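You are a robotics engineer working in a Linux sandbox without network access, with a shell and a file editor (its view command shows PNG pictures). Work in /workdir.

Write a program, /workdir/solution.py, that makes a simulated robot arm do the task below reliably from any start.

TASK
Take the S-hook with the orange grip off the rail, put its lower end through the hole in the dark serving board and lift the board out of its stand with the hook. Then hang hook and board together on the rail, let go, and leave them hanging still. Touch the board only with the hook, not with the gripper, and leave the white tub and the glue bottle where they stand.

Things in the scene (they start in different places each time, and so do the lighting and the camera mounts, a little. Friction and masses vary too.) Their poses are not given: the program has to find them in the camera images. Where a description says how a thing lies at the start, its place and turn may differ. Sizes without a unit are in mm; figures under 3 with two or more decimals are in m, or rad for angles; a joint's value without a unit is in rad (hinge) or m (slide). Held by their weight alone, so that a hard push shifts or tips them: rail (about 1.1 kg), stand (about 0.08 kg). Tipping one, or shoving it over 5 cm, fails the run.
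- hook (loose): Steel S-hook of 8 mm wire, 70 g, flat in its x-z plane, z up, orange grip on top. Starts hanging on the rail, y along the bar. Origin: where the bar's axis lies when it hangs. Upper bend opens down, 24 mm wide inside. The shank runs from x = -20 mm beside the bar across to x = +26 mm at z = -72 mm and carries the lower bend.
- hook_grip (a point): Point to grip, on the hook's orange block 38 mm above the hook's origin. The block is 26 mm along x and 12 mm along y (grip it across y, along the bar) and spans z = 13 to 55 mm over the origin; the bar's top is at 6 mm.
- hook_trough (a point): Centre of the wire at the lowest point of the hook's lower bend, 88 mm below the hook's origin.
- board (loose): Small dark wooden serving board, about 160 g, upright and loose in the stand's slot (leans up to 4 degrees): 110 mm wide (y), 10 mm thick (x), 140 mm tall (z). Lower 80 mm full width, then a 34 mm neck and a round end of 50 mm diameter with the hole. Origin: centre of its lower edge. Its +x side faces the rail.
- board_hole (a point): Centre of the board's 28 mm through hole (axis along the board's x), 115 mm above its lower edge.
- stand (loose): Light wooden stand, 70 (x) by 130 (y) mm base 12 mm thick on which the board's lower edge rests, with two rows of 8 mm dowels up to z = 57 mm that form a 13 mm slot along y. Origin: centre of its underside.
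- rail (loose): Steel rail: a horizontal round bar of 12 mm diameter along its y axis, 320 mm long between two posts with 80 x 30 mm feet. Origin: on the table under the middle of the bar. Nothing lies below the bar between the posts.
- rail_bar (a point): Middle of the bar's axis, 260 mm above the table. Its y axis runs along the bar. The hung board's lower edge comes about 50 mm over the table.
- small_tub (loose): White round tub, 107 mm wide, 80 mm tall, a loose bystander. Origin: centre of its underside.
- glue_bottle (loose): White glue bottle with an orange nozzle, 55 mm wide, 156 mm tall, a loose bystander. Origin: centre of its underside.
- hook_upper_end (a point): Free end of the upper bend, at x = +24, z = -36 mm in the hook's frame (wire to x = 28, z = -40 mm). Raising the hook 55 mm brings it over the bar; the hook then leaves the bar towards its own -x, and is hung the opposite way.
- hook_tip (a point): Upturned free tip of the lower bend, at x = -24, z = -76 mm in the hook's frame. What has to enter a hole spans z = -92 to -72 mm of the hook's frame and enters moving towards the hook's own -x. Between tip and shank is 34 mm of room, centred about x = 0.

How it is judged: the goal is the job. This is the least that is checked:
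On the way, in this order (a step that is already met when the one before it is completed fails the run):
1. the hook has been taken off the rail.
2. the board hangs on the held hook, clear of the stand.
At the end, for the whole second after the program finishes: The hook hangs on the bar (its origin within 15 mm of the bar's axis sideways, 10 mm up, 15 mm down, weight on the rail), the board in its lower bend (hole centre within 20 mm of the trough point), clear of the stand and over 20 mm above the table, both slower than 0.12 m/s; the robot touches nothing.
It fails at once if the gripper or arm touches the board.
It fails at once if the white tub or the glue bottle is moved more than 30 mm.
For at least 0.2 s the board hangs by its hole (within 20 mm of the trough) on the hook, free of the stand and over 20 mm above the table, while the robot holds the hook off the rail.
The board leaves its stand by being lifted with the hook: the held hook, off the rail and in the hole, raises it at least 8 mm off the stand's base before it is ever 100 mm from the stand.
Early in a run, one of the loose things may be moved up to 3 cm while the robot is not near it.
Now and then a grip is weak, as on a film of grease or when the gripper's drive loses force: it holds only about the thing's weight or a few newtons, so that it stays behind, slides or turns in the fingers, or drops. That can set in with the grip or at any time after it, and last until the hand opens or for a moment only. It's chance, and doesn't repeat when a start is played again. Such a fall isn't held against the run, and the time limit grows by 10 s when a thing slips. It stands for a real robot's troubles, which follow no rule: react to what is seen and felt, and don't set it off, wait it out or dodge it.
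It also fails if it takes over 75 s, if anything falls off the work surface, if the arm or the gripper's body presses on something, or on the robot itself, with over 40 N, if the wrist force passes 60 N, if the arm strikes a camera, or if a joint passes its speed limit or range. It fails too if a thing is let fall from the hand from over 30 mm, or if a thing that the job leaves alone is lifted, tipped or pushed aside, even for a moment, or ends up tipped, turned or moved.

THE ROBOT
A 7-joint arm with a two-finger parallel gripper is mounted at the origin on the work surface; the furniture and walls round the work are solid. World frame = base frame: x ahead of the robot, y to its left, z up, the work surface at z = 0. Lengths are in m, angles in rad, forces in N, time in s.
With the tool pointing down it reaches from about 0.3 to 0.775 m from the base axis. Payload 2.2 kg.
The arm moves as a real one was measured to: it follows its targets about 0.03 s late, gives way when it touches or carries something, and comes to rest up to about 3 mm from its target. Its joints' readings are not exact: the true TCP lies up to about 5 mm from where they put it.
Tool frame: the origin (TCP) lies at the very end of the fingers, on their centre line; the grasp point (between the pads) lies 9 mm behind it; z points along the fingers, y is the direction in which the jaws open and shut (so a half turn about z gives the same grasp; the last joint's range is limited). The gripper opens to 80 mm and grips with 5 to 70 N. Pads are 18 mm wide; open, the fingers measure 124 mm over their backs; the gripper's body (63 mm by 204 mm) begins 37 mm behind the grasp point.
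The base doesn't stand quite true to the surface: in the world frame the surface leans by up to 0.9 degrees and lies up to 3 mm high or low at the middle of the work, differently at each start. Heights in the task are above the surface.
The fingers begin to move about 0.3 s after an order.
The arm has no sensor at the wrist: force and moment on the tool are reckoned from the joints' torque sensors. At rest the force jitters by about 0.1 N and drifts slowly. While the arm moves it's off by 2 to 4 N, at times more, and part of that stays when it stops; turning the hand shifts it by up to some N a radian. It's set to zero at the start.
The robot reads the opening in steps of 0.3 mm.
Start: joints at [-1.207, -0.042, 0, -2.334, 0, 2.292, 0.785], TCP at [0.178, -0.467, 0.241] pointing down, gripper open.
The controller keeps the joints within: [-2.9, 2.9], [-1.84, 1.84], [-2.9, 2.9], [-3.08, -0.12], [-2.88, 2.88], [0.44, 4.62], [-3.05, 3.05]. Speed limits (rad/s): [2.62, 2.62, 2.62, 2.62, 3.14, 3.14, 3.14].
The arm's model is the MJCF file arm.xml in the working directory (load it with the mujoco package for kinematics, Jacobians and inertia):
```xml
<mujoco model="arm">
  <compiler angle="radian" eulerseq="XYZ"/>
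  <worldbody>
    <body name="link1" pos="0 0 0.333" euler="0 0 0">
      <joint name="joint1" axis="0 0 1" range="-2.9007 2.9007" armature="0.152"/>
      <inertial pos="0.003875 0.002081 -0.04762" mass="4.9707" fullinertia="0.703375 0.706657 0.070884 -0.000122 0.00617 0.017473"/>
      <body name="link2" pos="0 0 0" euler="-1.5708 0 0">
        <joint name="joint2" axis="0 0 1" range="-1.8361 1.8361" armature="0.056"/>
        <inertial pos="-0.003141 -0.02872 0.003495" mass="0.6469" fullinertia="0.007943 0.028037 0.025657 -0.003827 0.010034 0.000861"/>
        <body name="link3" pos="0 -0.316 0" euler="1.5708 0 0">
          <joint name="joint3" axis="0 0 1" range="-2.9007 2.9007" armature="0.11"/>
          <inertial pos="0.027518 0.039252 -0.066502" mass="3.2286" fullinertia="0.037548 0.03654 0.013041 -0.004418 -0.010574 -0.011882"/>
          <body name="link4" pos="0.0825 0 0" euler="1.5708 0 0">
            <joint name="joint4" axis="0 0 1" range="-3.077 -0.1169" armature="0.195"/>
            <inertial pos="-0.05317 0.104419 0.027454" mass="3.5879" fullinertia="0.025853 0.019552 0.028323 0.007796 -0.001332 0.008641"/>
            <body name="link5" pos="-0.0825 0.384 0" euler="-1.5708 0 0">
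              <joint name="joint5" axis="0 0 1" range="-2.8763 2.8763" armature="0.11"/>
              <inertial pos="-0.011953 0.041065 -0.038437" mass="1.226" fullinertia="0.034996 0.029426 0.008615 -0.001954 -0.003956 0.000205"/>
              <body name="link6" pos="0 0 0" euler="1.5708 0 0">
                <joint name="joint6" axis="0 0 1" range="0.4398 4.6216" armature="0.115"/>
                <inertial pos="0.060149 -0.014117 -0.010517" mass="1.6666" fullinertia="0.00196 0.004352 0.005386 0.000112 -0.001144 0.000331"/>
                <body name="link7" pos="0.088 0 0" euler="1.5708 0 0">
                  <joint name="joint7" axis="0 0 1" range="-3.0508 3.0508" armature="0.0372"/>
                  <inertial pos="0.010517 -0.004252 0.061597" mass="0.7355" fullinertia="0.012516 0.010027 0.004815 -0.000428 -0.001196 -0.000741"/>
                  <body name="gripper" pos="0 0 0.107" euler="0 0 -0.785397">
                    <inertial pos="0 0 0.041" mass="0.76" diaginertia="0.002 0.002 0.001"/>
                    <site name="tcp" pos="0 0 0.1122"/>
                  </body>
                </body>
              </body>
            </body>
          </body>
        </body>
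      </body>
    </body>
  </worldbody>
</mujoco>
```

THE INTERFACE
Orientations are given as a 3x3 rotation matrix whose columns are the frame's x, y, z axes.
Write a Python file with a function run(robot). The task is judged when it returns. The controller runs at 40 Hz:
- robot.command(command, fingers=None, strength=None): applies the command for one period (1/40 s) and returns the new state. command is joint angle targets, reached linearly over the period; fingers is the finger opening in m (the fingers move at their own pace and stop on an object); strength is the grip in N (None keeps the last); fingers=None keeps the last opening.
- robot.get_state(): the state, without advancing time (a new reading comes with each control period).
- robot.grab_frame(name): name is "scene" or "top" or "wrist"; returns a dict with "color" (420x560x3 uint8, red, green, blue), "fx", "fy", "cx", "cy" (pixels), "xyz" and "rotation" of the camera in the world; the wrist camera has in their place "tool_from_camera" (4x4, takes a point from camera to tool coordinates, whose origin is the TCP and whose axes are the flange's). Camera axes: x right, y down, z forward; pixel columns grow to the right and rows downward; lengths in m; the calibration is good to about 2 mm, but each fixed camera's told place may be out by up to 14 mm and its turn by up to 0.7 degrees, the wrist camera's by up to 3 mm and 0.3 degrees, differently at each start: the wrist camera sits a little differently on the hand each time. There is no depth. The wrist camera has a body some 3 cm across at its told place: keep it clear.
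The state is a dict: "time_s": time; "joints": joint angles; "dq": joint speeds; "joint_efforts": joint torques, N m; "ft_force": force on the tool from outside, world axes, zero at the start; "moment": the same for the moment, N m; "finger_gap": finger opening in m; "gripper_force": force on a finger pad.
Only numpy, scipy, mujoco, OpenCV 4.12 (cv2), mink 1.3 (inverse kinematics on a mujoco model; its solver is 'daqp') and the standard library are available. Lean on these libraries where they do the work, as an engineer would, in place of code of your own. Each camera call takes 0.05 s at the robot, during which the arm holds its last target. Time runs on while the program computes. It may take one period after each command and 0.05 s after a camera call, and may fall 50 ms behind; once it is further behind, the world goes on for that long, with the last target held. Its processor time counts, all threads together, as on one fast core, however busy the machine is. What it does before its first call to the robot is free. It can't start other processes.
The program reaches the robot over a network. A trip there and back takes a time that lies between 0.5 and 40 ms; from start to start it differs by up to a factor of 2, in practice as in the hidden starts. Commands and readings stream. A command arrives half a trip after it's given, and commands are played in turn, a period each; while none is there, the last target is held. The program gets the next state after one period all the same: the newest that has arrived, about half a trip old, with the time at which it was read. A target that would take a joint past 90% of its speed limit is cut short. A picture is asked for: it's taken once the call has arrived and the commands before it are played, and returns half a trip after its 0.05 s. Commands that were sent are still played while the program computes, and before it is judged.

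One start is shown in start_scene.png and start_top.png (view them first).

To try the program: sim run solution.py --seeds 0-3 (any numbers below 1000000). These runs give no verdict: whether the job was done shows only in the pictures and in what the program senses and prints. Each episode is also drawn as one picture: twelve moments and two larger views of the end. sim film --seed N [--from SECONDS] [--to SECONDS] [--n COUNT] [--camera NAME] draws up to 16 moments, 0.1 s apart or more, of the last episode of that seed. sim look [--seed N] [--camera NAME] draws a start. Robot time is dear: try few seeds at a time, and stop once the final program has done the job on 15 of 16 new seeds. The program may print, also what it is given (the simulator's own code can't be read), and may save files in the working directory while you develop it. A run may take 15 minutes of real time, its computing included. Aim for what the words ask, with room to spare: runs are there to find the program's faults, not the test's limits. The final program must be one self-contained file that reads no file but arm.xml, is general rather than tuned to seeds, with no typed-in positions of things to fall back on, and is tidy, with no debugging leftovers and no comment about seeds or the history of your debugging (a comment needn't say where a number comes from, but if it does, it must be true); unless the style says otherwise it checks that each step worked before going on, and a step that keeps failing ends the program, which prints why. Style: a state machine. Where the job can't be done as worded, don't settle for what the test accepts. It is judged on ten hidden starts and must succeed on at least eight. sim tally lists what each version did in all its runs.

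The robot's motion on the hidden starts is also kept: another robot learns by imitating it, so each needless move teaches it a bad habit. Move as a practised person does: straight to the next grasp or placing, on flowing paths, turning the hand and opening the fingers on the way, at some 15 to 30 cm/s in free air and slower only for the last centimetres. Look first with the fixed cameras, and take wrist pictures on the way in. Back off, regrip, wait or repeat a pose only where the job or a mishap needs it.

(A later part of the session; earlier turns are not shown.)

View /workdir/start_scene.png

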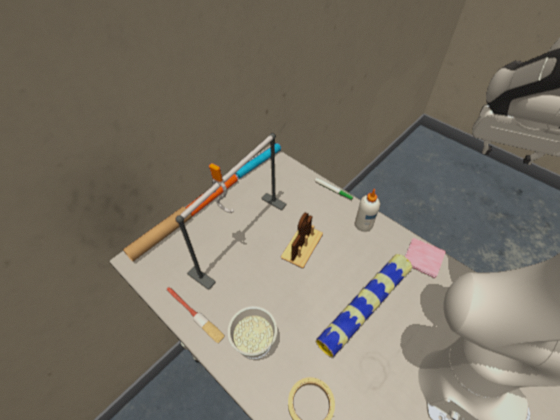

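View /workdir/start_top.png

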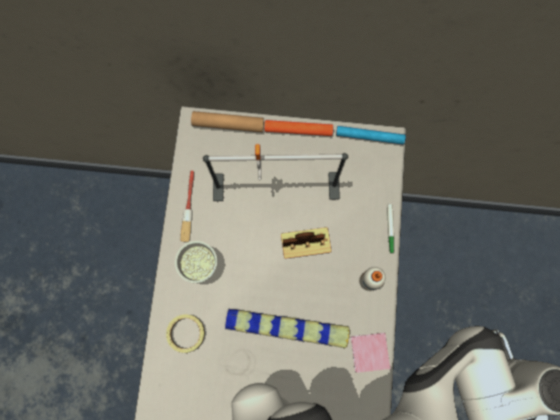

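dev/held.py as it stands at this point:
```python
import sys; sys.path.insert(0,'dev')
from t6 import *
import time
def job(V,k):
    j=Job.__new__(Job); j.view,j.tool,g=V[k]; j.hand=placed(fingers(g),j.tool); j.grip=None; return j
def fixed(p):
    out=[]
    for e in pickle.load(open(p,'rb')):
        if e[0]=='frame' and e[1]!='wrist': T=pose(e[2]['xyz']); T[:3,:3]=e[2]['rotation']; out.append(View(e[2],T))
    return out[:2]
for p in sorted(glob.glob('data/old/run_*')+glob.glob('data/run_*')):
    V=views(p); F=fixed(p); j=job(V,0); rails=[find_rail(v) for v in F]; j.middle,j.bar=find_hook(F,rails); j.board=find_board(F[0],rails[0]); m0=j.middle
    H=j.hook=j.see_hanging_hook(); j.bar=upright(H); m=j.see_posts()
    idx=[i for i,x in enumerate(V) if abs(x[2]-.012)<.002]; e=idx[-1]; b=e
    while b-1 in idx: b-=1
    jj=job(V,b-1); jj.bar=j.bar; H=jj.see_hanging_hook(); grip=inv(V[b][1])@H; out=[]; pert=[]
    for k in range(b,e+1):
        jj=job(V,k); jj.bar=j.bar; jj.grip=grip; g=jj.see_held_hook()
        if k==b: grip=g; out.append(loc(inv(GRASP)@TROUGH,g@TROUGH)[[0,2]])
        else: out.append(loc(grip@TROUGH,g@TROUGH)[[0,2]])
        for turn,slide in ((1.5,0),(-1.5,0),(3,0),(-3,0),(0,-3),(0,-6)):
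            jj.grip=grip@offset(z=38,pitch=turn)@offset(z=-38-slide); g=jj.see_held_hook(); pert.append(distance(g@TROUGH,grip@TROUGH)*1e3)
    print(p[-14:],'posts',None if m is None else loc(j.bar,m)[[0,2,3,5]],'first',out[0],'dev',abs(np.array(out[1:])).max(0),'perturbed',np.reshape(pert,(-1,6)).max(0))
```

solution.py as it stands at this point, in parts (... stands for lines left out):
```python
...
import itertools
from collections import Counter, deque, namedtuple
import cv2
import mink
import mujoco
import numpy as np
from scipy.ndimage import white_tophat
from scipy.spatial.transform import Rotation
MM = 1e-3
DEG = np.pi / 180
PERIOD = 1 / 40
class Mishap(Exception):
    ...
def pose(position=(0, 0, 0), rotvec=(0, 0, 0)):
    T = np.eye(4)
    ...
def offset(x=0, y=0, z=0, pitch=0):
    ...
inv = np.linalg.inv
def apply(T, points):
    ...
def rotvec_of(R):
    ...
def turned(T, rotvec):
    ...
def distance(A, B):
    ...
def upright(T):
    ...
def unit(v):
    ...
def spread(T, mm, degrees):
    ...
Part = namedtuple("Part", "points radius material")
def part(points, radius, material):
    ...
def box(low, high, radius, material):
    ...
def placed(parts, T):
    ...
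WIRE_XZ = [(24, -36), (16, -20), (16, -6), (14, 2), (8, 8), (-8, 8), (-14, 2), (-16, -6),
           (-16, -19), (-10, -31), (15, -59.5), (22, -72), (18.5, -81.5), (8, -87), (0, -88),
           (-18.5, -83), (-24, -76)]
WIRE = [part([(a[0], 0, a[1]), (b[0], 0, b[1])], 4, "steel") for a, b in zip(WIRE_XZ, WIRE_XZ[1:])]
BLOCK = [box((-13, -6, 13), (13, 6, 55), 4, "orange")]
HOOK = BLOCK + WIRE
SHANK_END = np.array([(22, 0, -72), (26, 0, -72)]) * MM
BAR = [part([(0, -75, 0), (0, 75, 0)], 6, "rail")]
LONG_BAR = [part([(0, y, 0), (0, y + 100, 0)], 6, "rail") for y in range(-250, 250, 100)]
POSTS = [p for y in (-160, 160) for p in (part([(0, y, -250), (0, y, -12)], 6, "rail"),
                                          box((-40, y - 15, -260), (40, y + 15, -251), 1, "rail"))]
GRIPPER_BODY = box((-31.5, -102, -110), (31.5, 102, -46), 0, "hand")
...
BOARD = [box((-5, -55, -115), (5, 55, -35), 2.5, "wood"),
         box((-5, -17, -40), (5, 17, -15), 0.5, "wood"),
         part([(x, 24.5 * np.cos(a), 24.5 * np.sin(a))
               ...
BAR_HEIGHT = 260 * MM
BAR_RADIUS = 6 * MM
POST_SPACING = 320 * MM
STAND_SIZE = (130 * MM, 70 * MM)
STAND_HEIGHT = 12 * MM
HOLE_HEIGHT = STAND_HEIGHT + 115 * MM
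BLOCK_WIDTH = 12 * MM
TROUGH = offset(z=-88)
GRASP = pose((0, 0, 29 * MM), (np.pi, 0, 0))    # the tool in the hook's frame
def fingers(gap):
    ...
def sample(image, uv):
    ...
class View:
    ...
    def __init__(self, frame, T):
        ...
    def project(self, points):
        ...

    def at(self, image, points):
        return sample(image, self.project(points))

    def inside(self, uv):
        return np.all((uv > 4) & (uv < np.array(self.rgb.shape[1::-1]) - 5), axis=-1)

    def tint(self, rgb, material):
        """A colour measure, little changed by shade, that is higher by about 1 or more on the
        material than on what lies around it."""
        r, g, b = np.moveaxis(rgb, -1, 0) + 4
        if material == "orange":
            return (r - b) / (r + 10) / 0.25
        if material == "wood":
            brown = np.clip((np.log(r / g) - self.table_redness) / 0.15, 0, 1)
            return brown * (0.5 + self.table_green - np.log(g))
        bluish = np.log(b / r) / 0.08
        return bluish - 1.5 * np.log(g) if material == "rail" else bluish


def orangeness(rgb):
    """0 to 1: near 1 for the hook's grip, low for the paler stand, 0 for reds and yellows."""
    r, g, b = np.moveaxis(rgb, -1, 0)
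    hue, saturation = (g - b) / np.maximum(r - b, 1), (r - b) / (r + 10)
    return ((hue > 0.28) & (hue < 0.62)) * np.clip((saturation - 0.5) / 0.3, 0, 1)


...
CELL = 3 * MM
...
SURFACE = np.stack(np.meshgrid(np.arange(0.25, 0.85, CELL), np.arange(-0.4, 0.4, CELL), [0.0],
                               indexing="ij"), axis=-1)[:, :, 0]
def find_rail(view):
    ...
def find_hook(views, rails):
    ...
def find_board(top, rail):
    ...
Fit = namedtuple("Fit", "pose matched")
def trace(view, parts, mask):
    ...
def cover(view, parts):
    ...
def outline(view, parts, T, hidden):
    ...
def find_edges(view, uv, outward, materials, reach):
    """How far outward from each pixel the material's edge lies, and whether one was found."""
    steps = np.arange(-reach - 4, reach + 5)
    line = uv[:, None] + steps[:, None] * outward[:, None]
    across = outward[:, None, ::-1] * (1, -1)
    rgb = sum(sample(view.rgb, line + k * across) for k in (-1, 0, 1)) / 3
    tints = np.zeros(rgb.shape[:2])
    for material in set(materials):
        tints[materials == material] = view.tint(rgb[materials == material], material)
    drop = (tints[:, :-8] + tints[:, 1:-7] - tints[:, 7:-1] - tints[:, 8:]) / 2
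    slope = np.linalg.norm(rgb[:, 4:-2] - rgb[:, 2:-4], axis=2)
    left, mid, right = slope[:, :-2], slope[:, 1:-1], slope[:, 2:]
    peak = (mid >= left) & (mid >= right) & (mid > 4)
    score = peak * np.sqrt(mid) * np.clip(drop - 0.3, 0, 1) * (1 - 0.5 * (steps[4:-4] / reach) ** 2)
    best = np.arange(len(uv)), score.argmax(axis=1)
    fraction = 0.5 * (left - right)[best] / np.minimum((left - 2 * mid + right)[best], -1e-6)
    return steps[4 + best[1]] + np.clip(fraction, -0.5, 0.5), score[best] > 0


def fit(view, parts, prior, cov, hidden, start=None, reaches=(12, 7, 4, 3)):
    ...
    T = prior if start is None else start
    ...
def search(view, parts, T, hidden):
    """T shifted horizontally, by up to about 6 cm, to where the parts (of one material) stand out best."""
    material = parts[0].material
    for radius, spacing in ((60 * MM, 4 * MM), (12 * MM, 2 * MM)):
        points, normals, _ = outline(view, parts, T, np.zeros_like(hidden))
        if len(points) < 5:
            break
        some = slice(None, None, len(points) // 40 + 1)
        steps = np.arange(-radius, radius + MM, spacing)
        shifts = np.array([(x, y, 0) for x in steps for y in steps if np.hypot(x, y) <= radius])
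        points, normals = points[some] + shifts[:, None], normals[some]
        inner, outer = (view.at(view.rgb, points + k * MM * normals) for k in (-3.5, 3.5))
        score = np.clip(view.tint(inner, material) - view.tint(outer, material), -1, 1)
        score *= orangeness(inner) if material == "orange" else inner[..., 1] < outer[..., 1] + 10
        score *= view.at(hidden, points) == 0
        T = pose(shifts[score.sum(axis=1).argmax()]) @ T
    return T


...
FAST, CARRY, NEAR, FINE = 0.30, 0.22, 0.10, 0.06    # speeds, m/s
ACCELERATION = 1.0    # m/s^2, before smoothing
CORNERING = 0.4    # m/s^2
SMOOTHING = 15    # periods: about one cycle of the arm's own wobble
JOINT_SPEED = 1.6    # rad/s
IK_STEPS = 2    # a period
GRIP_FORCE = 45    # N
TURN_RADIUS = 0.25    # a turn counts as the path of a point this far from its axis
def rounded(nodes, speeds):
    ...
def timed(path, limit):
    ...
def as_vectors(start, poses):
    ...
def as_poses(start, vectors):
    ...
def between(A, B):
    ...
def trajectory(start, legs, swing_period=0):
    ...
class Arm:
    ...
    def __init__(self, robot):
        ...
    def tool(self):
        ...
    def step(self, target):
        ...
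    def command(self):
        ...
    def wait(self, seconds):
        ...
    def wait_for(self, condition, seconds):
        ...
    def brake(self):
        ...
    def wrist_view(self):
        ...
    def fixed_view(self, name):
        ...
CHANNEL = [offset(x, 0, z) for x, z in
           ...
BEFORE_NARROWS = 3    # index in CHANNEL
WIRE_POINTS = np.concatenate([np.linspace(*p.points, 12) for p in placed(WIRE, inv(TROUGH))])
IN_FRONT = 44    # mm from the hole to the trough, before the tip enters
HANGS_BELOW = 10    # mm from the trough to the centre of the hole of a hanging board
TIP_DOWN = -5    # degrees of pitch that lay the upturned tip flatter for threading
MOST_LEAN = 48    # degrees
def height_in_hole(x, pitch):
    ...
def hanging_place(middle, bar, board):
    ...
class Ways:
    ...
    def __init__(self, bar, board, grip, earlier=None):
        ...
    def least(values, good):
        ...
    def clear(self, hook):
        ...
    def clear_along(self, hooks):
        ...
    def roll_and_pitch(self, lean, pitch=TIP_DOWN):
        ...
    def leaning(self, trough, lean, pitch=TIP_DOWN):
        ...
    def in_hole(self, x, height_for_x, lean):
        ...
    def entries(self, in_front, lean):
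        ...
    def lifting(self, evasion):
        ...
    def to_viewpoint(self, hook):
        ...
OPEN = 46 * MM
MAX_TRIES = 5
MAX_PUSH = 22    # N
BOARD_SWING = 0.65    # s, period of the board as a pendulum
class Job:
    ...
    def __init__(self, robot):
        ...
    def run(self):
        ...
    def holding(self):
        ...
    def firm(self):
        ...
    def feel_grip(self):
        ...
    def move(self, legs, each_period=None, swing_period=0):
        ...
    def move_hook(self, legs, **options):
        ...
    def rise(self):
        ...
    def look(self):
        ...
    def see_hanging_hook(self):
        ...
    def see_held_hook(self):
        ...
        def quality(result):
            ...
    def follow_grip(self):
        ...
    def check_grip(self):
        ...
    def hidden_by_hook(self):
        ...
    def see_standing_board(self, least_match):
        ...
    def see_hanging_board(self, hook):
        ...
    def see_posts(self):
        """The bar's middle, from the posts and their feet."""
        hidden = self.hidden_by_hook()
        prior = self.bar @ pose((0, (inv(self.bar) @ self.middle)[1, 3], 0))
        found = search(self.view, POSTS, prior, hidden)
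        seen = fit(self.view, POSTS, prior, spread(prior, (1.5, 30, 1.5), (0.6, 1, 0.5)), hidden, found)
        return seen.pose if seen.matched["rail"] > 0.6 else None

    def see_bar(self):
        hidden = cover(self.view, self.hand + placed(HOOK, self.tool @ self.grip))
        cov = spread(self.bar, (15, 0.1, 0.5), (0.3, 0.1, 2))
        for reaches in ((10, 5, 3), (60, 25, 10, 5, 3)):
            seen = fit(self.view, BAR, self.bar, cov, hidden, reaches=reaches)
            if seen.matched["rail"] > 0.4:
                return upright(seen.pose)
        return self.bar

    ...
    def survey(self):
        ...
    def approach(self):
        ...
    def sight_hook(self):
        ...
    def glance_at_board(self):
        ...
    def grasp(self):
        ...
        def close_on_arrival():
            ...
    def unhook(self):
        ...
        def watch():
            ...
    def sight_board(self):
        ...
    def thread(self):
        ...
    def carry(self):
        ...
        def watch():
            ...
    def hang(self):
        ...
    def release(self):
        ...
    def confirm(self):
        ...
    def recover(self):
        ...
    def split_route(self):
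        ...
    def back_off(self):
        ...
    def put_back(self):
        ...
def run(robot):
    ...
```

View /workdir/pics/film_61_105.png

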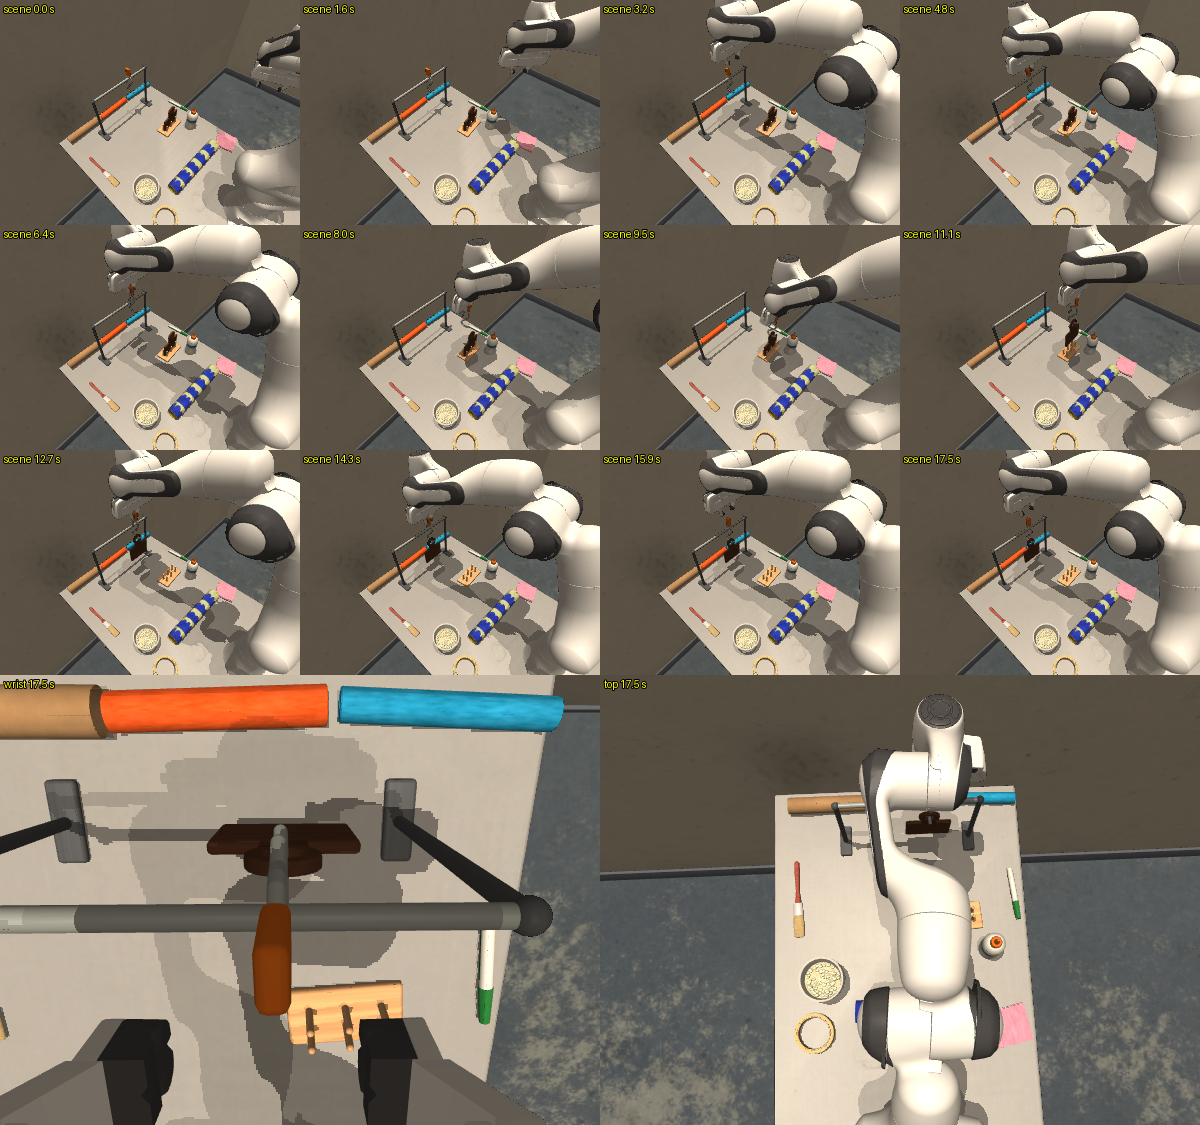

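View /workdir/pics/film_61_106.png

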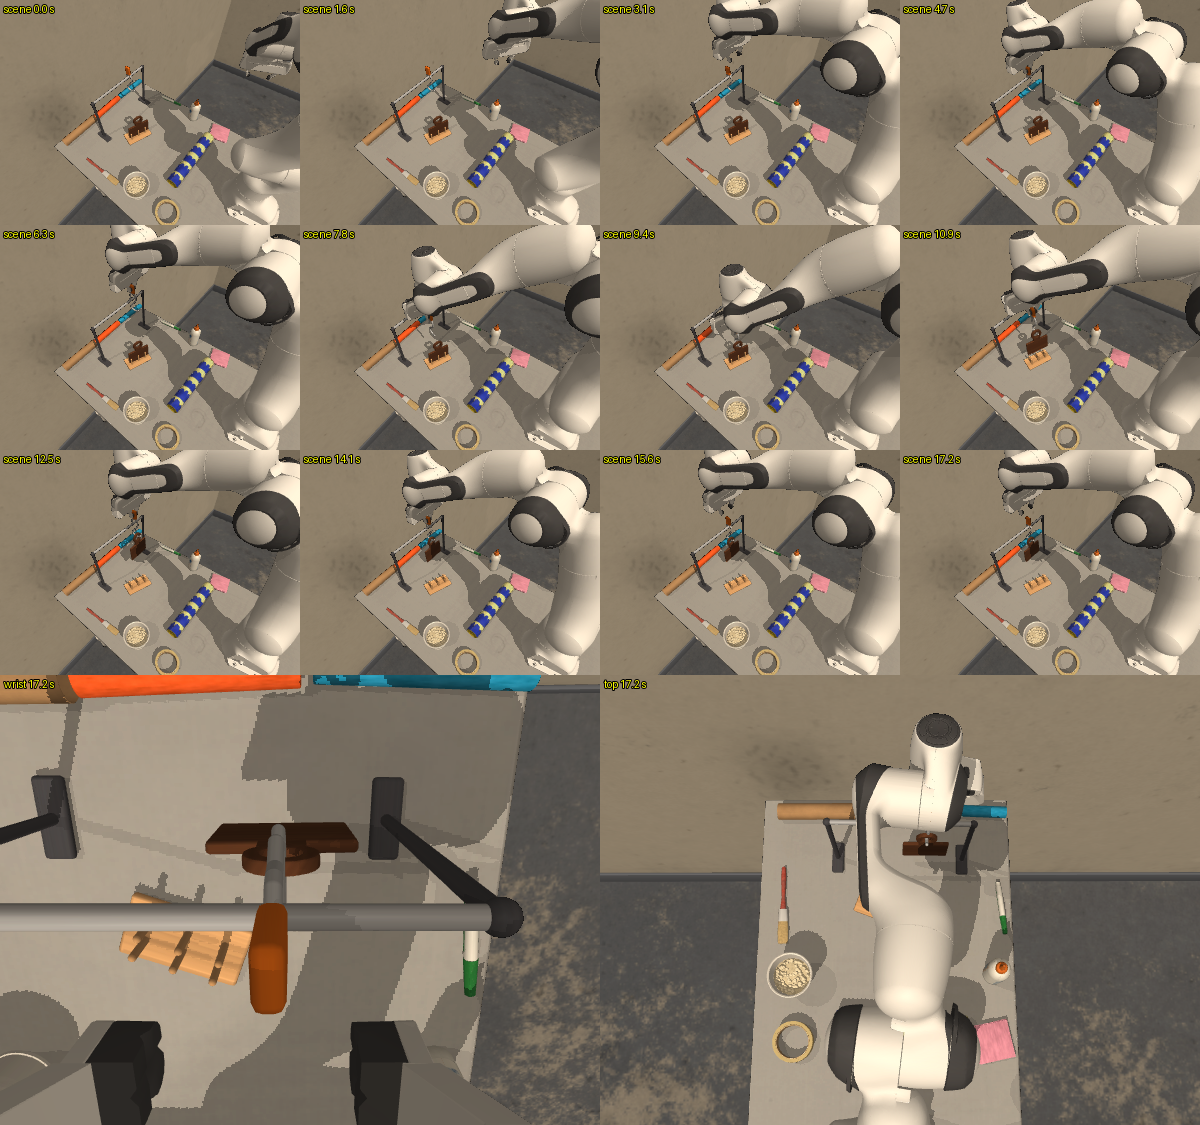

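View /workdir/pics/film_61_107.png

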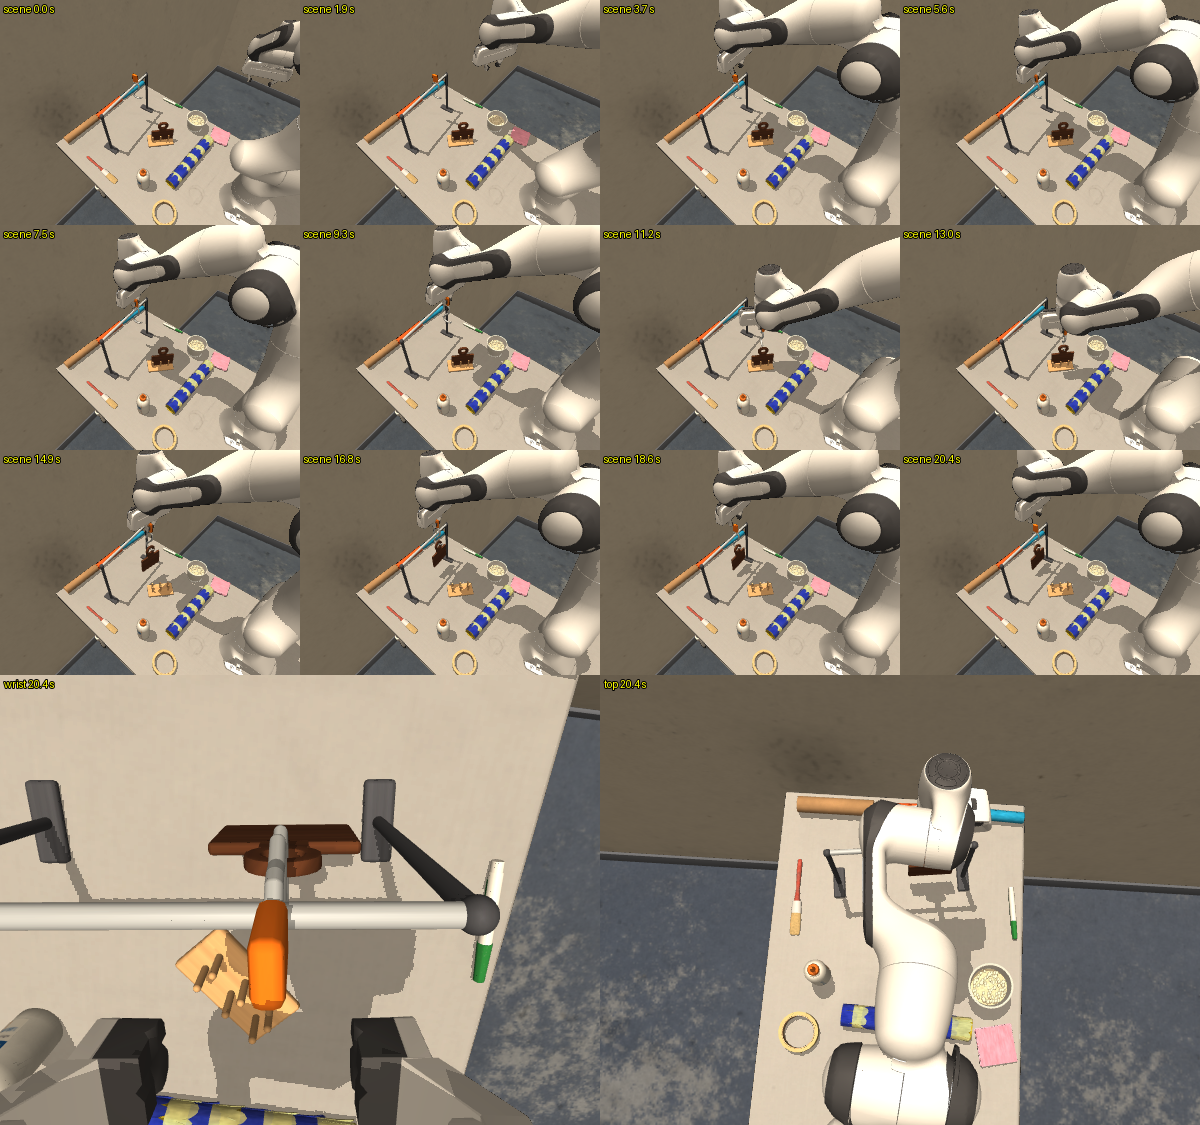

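```bash
cd /workdir && python - <<'E'
s=open('solution.py').read()
def rep(a,b,n=1):
    global s
    assert s.count(a)==n,(a,s.count(a)); s=s.replace(a,b)
a=s.index('    def tint(self'); b=s.index('def orangeness')
s=s[:a]+'''    def tints(self, rgb, material):
        """Colour measures, along a new first axis, of which one is higher by about 1 or more on the
        material than on what lies around it."""
        r, g, b = np.moveaxis(rgb, -1, 0) + 4
        if material == "orange":
            return np.array([(r - b) / (r + 10) / 0.25])
        if material == "wood":
            brown = np.clip((np.log(r / g) - self.table_redness) / 0.15, 0, 1)
            return np.array([brown * (0.5 + self.table_green - np.log(g))])
        # Darkness helps with the rail; the hook's thin wire would be mixed up with shadows.
        bluish, dark = np.log(b / r) / 0.08, -2 * np.log(g)
        return np.array([bluish, dark] if material == "rail" else [bluish])


'''+s[b:]
rep('''    tints = np.zeros(rgb.shape[:2])
    for material in set(materials):
        tints[materials == material] = view.tint(rgb[materials == material], material)
    drop = (tints[:, :-8] + tints[:, 1:-7] - tints[:, 7:-1] - tints[:, 8:]) / 2
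''','''    drop = np.zeros((len(uv), len(steps) - 8))
    for material in set(materials):
        t = view.tints(rgb[materials == material], material)
        drop[materials == material] = (t[..., :-8] + t[..., 1:-7] - t[..., 7:-1] - t[..., 8:]).max(axis=0) / 2
''')
rep('''np.clip(view.tint(inner, material) - view.tint(outer, material), -1, 1)''','''np.clip(view.tints(inner, material) - view.tints(outer, material), -1, 1).mean(axis=0)''')
rep('''        for reaches in ((10, 5, 3), (60, 25, 10, 5, 3)):
            seen = fit(self.view, BAR, self.bar, cov, hidden, reaches=reaches)
            if seen.matched["rail"] > 0.4:
''','''        for reaches, least_match in (((10, 5, 3), 0.3), ((60, 25, 10, 5, 3), 0.6)):
            seen = fit(self.view, BAR, self.bar, cov, hidden, reaches=reaches)
            if seen.matched["rail"] > least_match:
''')
rep('''    def see_bar(self):
''','''    def see_bar(self):
        """The bar's pose as seen, or as it was known if the picture does not show it well."""
''')
open('solution.py','w').write(s)
E
python dev/held.py | cut -c1-100; sim run dev/rec.py --seeds 104
```

```text
16004_1387.pkl posts [0.2 0.5 0.  0. ] first [-1.  -0.7] dev [0.7 0.6] perturbed [1.2 0.8 1.2 0.8 1.
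16115_1472.pkl posts [0.6 0.9 0.3 0. ] first [-1.5 -1.6] dev [0.8 0.3] perturbed [1.2 0.9 0.9 1.  1.
16118_1475.pkl posts [ 0.5  1.1  0.1 -0.1] first [-2.2  0.2] dev [1.2 0.3] perturbed [1.2 1.4 1.2 1.
16118_1478.pkl posts [ 0.2  0.3  0.4 -0. ] first [0.2 2.2] dev [0.5 1.2] perturbed [1.4 1.1 2.  1.  
16121_1470.pkl posts [ 0.   0.7  0.  -0.7] first [-0.6 -0.9] dev [0.3 0.4] perturbed [0.6 0.7 0.6 1.
16165_1505.pkl posts [ 0.1  0.6 -0.  -0.1] first [-0.6  0.8] dev [0.6 0.9] perturbed [1.5 0.9 2.9 1.
16171_1508.pkl posts [ 0.1  0.3 -0.1 -0.1] first [-1.2 -0.7] dev [0.5 0.3] perturbed [0.6 0.5 0.8 0.
16585_1642.pkl posts [ 0.1  1.9  0.6 -0. ] first [-1.   0.3] dev [0.6 0.7] perturbed [1.1 0.8 1.2 0.
16587_1643.pkl posts [ 0.3  1.7 -0.1  0.1] first [-0.7 -0.2] dev [0.3 0.2] perturbed [1.  0.4 0.7 0.
16639_1693.pkl posts [0.2 1.2 0.1 0. ] first [-0.7  0.6] dev [0.6 1.6] perturbed [1.6 1.6 2.2 1.4 1.
16710_1736.pkl posts [ 0.2  0.8  0.1 -0.1] first [-1.4 -2.4] dev [0.6 0.6] perturbed [0.8 1.1 0.7 1.
16772_1755.pkl posts [ 0.4  0.7 -0.3 -0. ] first [ 0.1 -0.7] dev [0.8 0.5] perturbed [2.7 2.6 5.2 5.
17165_2014.pkl posts [ 0.7  1.5  0.3 -0. ] first [-0.3  0. ] dev [0.3 0.2] perturbed [0.7 0.6 0.5 0.
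17187_2015.pkl posts [1.  1.6 0.4 0. ] first [-2.5  0.4] dev [0.3 0.5] perturbed [0.7 0.9 0.4 1.  1.
17377_2159.pkl posts [ 0.7  1.5  0.5 -0. ] first [-0.9  0.4] dev [0.4 0.6] perturbed [0.6 0.8 0.5 1.
17379_2160.pkl posts [-0.3  2.7 -0.  -0.1] first [-0.4  0.2] dev [0.2 0.6] perturbed [0.5 0.7 0.3 0.
17381_2158.pkl posts [ 0.7  1.3  0.5 -0. ] first [-0.6  2.5] dev [1.5 0.8] perturbed [1.6 1.4 1.6 1.
17457_2259.pkl posts [ 0.7  1.  -0.3  0.2] first [-0.1  1.5] dev [0.3 0.4] perturbed [0.5 0.5 0.4 1.
18203_2896.pkl posts [ 0.3  1.6 -0.  -0. ] first [-0.4  1.1] dev [0.3 0.9] perturbed [2.7 2.5 5.5 1.
18506_3109.pkl posts [ 0.5  0.7  0.4 -0.1] first [-0.2 -0.7] dev [0.5 0.3] perturbed [0.5 0.7 0.6 0.
18615_3226.pkl posts [-0.1  0.3 -0.5 -0.1] first [-0.2  0.3] dev [0.4 0.3] perturbed [3.1 2.7 5.6 5.
18616_3225.pkl posts [ 0.5  0.9  0.4 -0.1] first [-0.2 -0.8] dev [0.4 0.7] perturbed [0.9 1.  0.7 1.
seed 104: ran (16.77 s, 0.23 s of it while the program computed)
  peaks (forces smoothed over 0.04 s; joint_speed as a share of its limit): {'wrist_N': 2.97, 'joint_speed': 0.29}
  printed:
    0.00 survey
    0.00 approach
    3.08 sight_hook
       3.13 see_hanging_hook [16.3 -0.9 -0.5] [0.5 3.4 0.1] {'level': 0.82, 'orange': 1.0, 'rail': 0.7, 'steel': 0.81} 2 0.044
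       3.13 see_posts [16.7 -1.4 -0.4] [ 0.2 -0.1  0.2] {'level': 1.0, 'rail': 0.94} 1 0.036
       3.13 see_standing_board None {'level': 1.0, 'wood': 0.8} 1 0.028
    3.13 grasp
       4.89 see_held_hook [-0.6  0.4  0.8] [-0.4 -0.4  0.1] {'level': 0.93, 'orange': 0.97, 'steel': 0.77} 2 0.043
       4.89 see_bar [ 0.3  0.  -0. ] [0.  0.  0.3] {'level': 0.96, 'rail': 0.94} 1 0.008
       4.89 see_standing_board [21.2  4.1 -1.8] [0.3 0.3 0.1] {'level': 0.84, 'wood': 0.88} 1 0.028
    4.89 unhook
       5.92 see_held_hook [-0.4  0.1 -0.6] [-0.1  0.1  0.1] {'level': 0.93, 'orange': 1.0, 'steel': 0.63} 2 0.042
    7.74 sight_board
       7.79 see_held_hook [-0.5  0.1 -0.8] [-0.   0.  -0.1] {'level': 1.0, 'orange': 1.0, 'steel': 0.81} 2 0.032
       7.79 see_standing_board [0.1 0.3 1.6] [ 0.  -0.1  0. ] {'level': 0.9, 'wood': 0.92} 1 0.020
    7.79 thread
       9.94 see_held_hook [-0.3  0.  -0.5] [-0.1  0.   0.1] {'level': 0.93, 'orange': 0.97, 'steel': 0.69} 2 0.047
       9.94 see_hanging_board [ -2.2  -0.4 -11.1] [ 1.1 -0.3 -0.1] {'level': 0.9, 'wood': 0.93} 1 0.020
    9.94 carry
    11.94 hang
       12.00 see_held_hook [-0.3  0.  -0.5] [-0.1  0.   0.2] {'level': 0.88, 'orange': 1.0, 'steel': 0.74} 2 0.050
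       12.00 see_hanging_board [ -2.8  -0.5 -11. ] [ 0.5  3.4 -0.7] {'level': 0.92, 'wood': 0.94} 1 0.024
       12.00 see_bar [ 0.4 -0.   0. ] [ 0.   0.  -0.1] {'level': 0.8, 'rail': 0.77} 1 0.012
       13.85 see_held_hook [-0.3  0.1 -0.6] [-0.1 -0.   0.2] {'level': 0.88, 'orange': 1.0, 'steel': 0.69} 2 0.042
       13.85 see_bar [-0.  0.  0.] [ 0.  0. -0.] {'level': 0.94, 'rail': 0.92} 1 0.012
    13.85 release
    15.22 confirm
       15.28 see_hanging_hook [-0.2  0.2 -1.6] [ 0.4 -2.5 -0.2] {'level': 0.94, 'orange': 1.0, 'rail': 0.9, 'steel': 0.72} 2 0.046
       15.28 see_hanging_board [ -2.1  -0.3 -10.6] [ 0.8  0.2 -0.2] {'level': 0.82, 'wood': 0.87} 1 0.020
       15.43 see_hanging_hook [-0.4  0.3 -2.1] [ 0.5 -2.7 -0.3] {'level': 0.92, 'orange': 0.98, 'rail': 0.88, 'steel': 0.69} 2 0.046
       15.43 see_hanging_board [ -2.4  -0.1 -10.1] [ 1.   0.5 -0.1] {'level': 0.78, 'wood': 0.83} 1 0.020
    15.4 s: hook and board hang still on the rail
    /workdir/data/run_18942_3568.pkl
seed 104 drawn, picture: /workdir/pics/film_62_104.png
1 run
```

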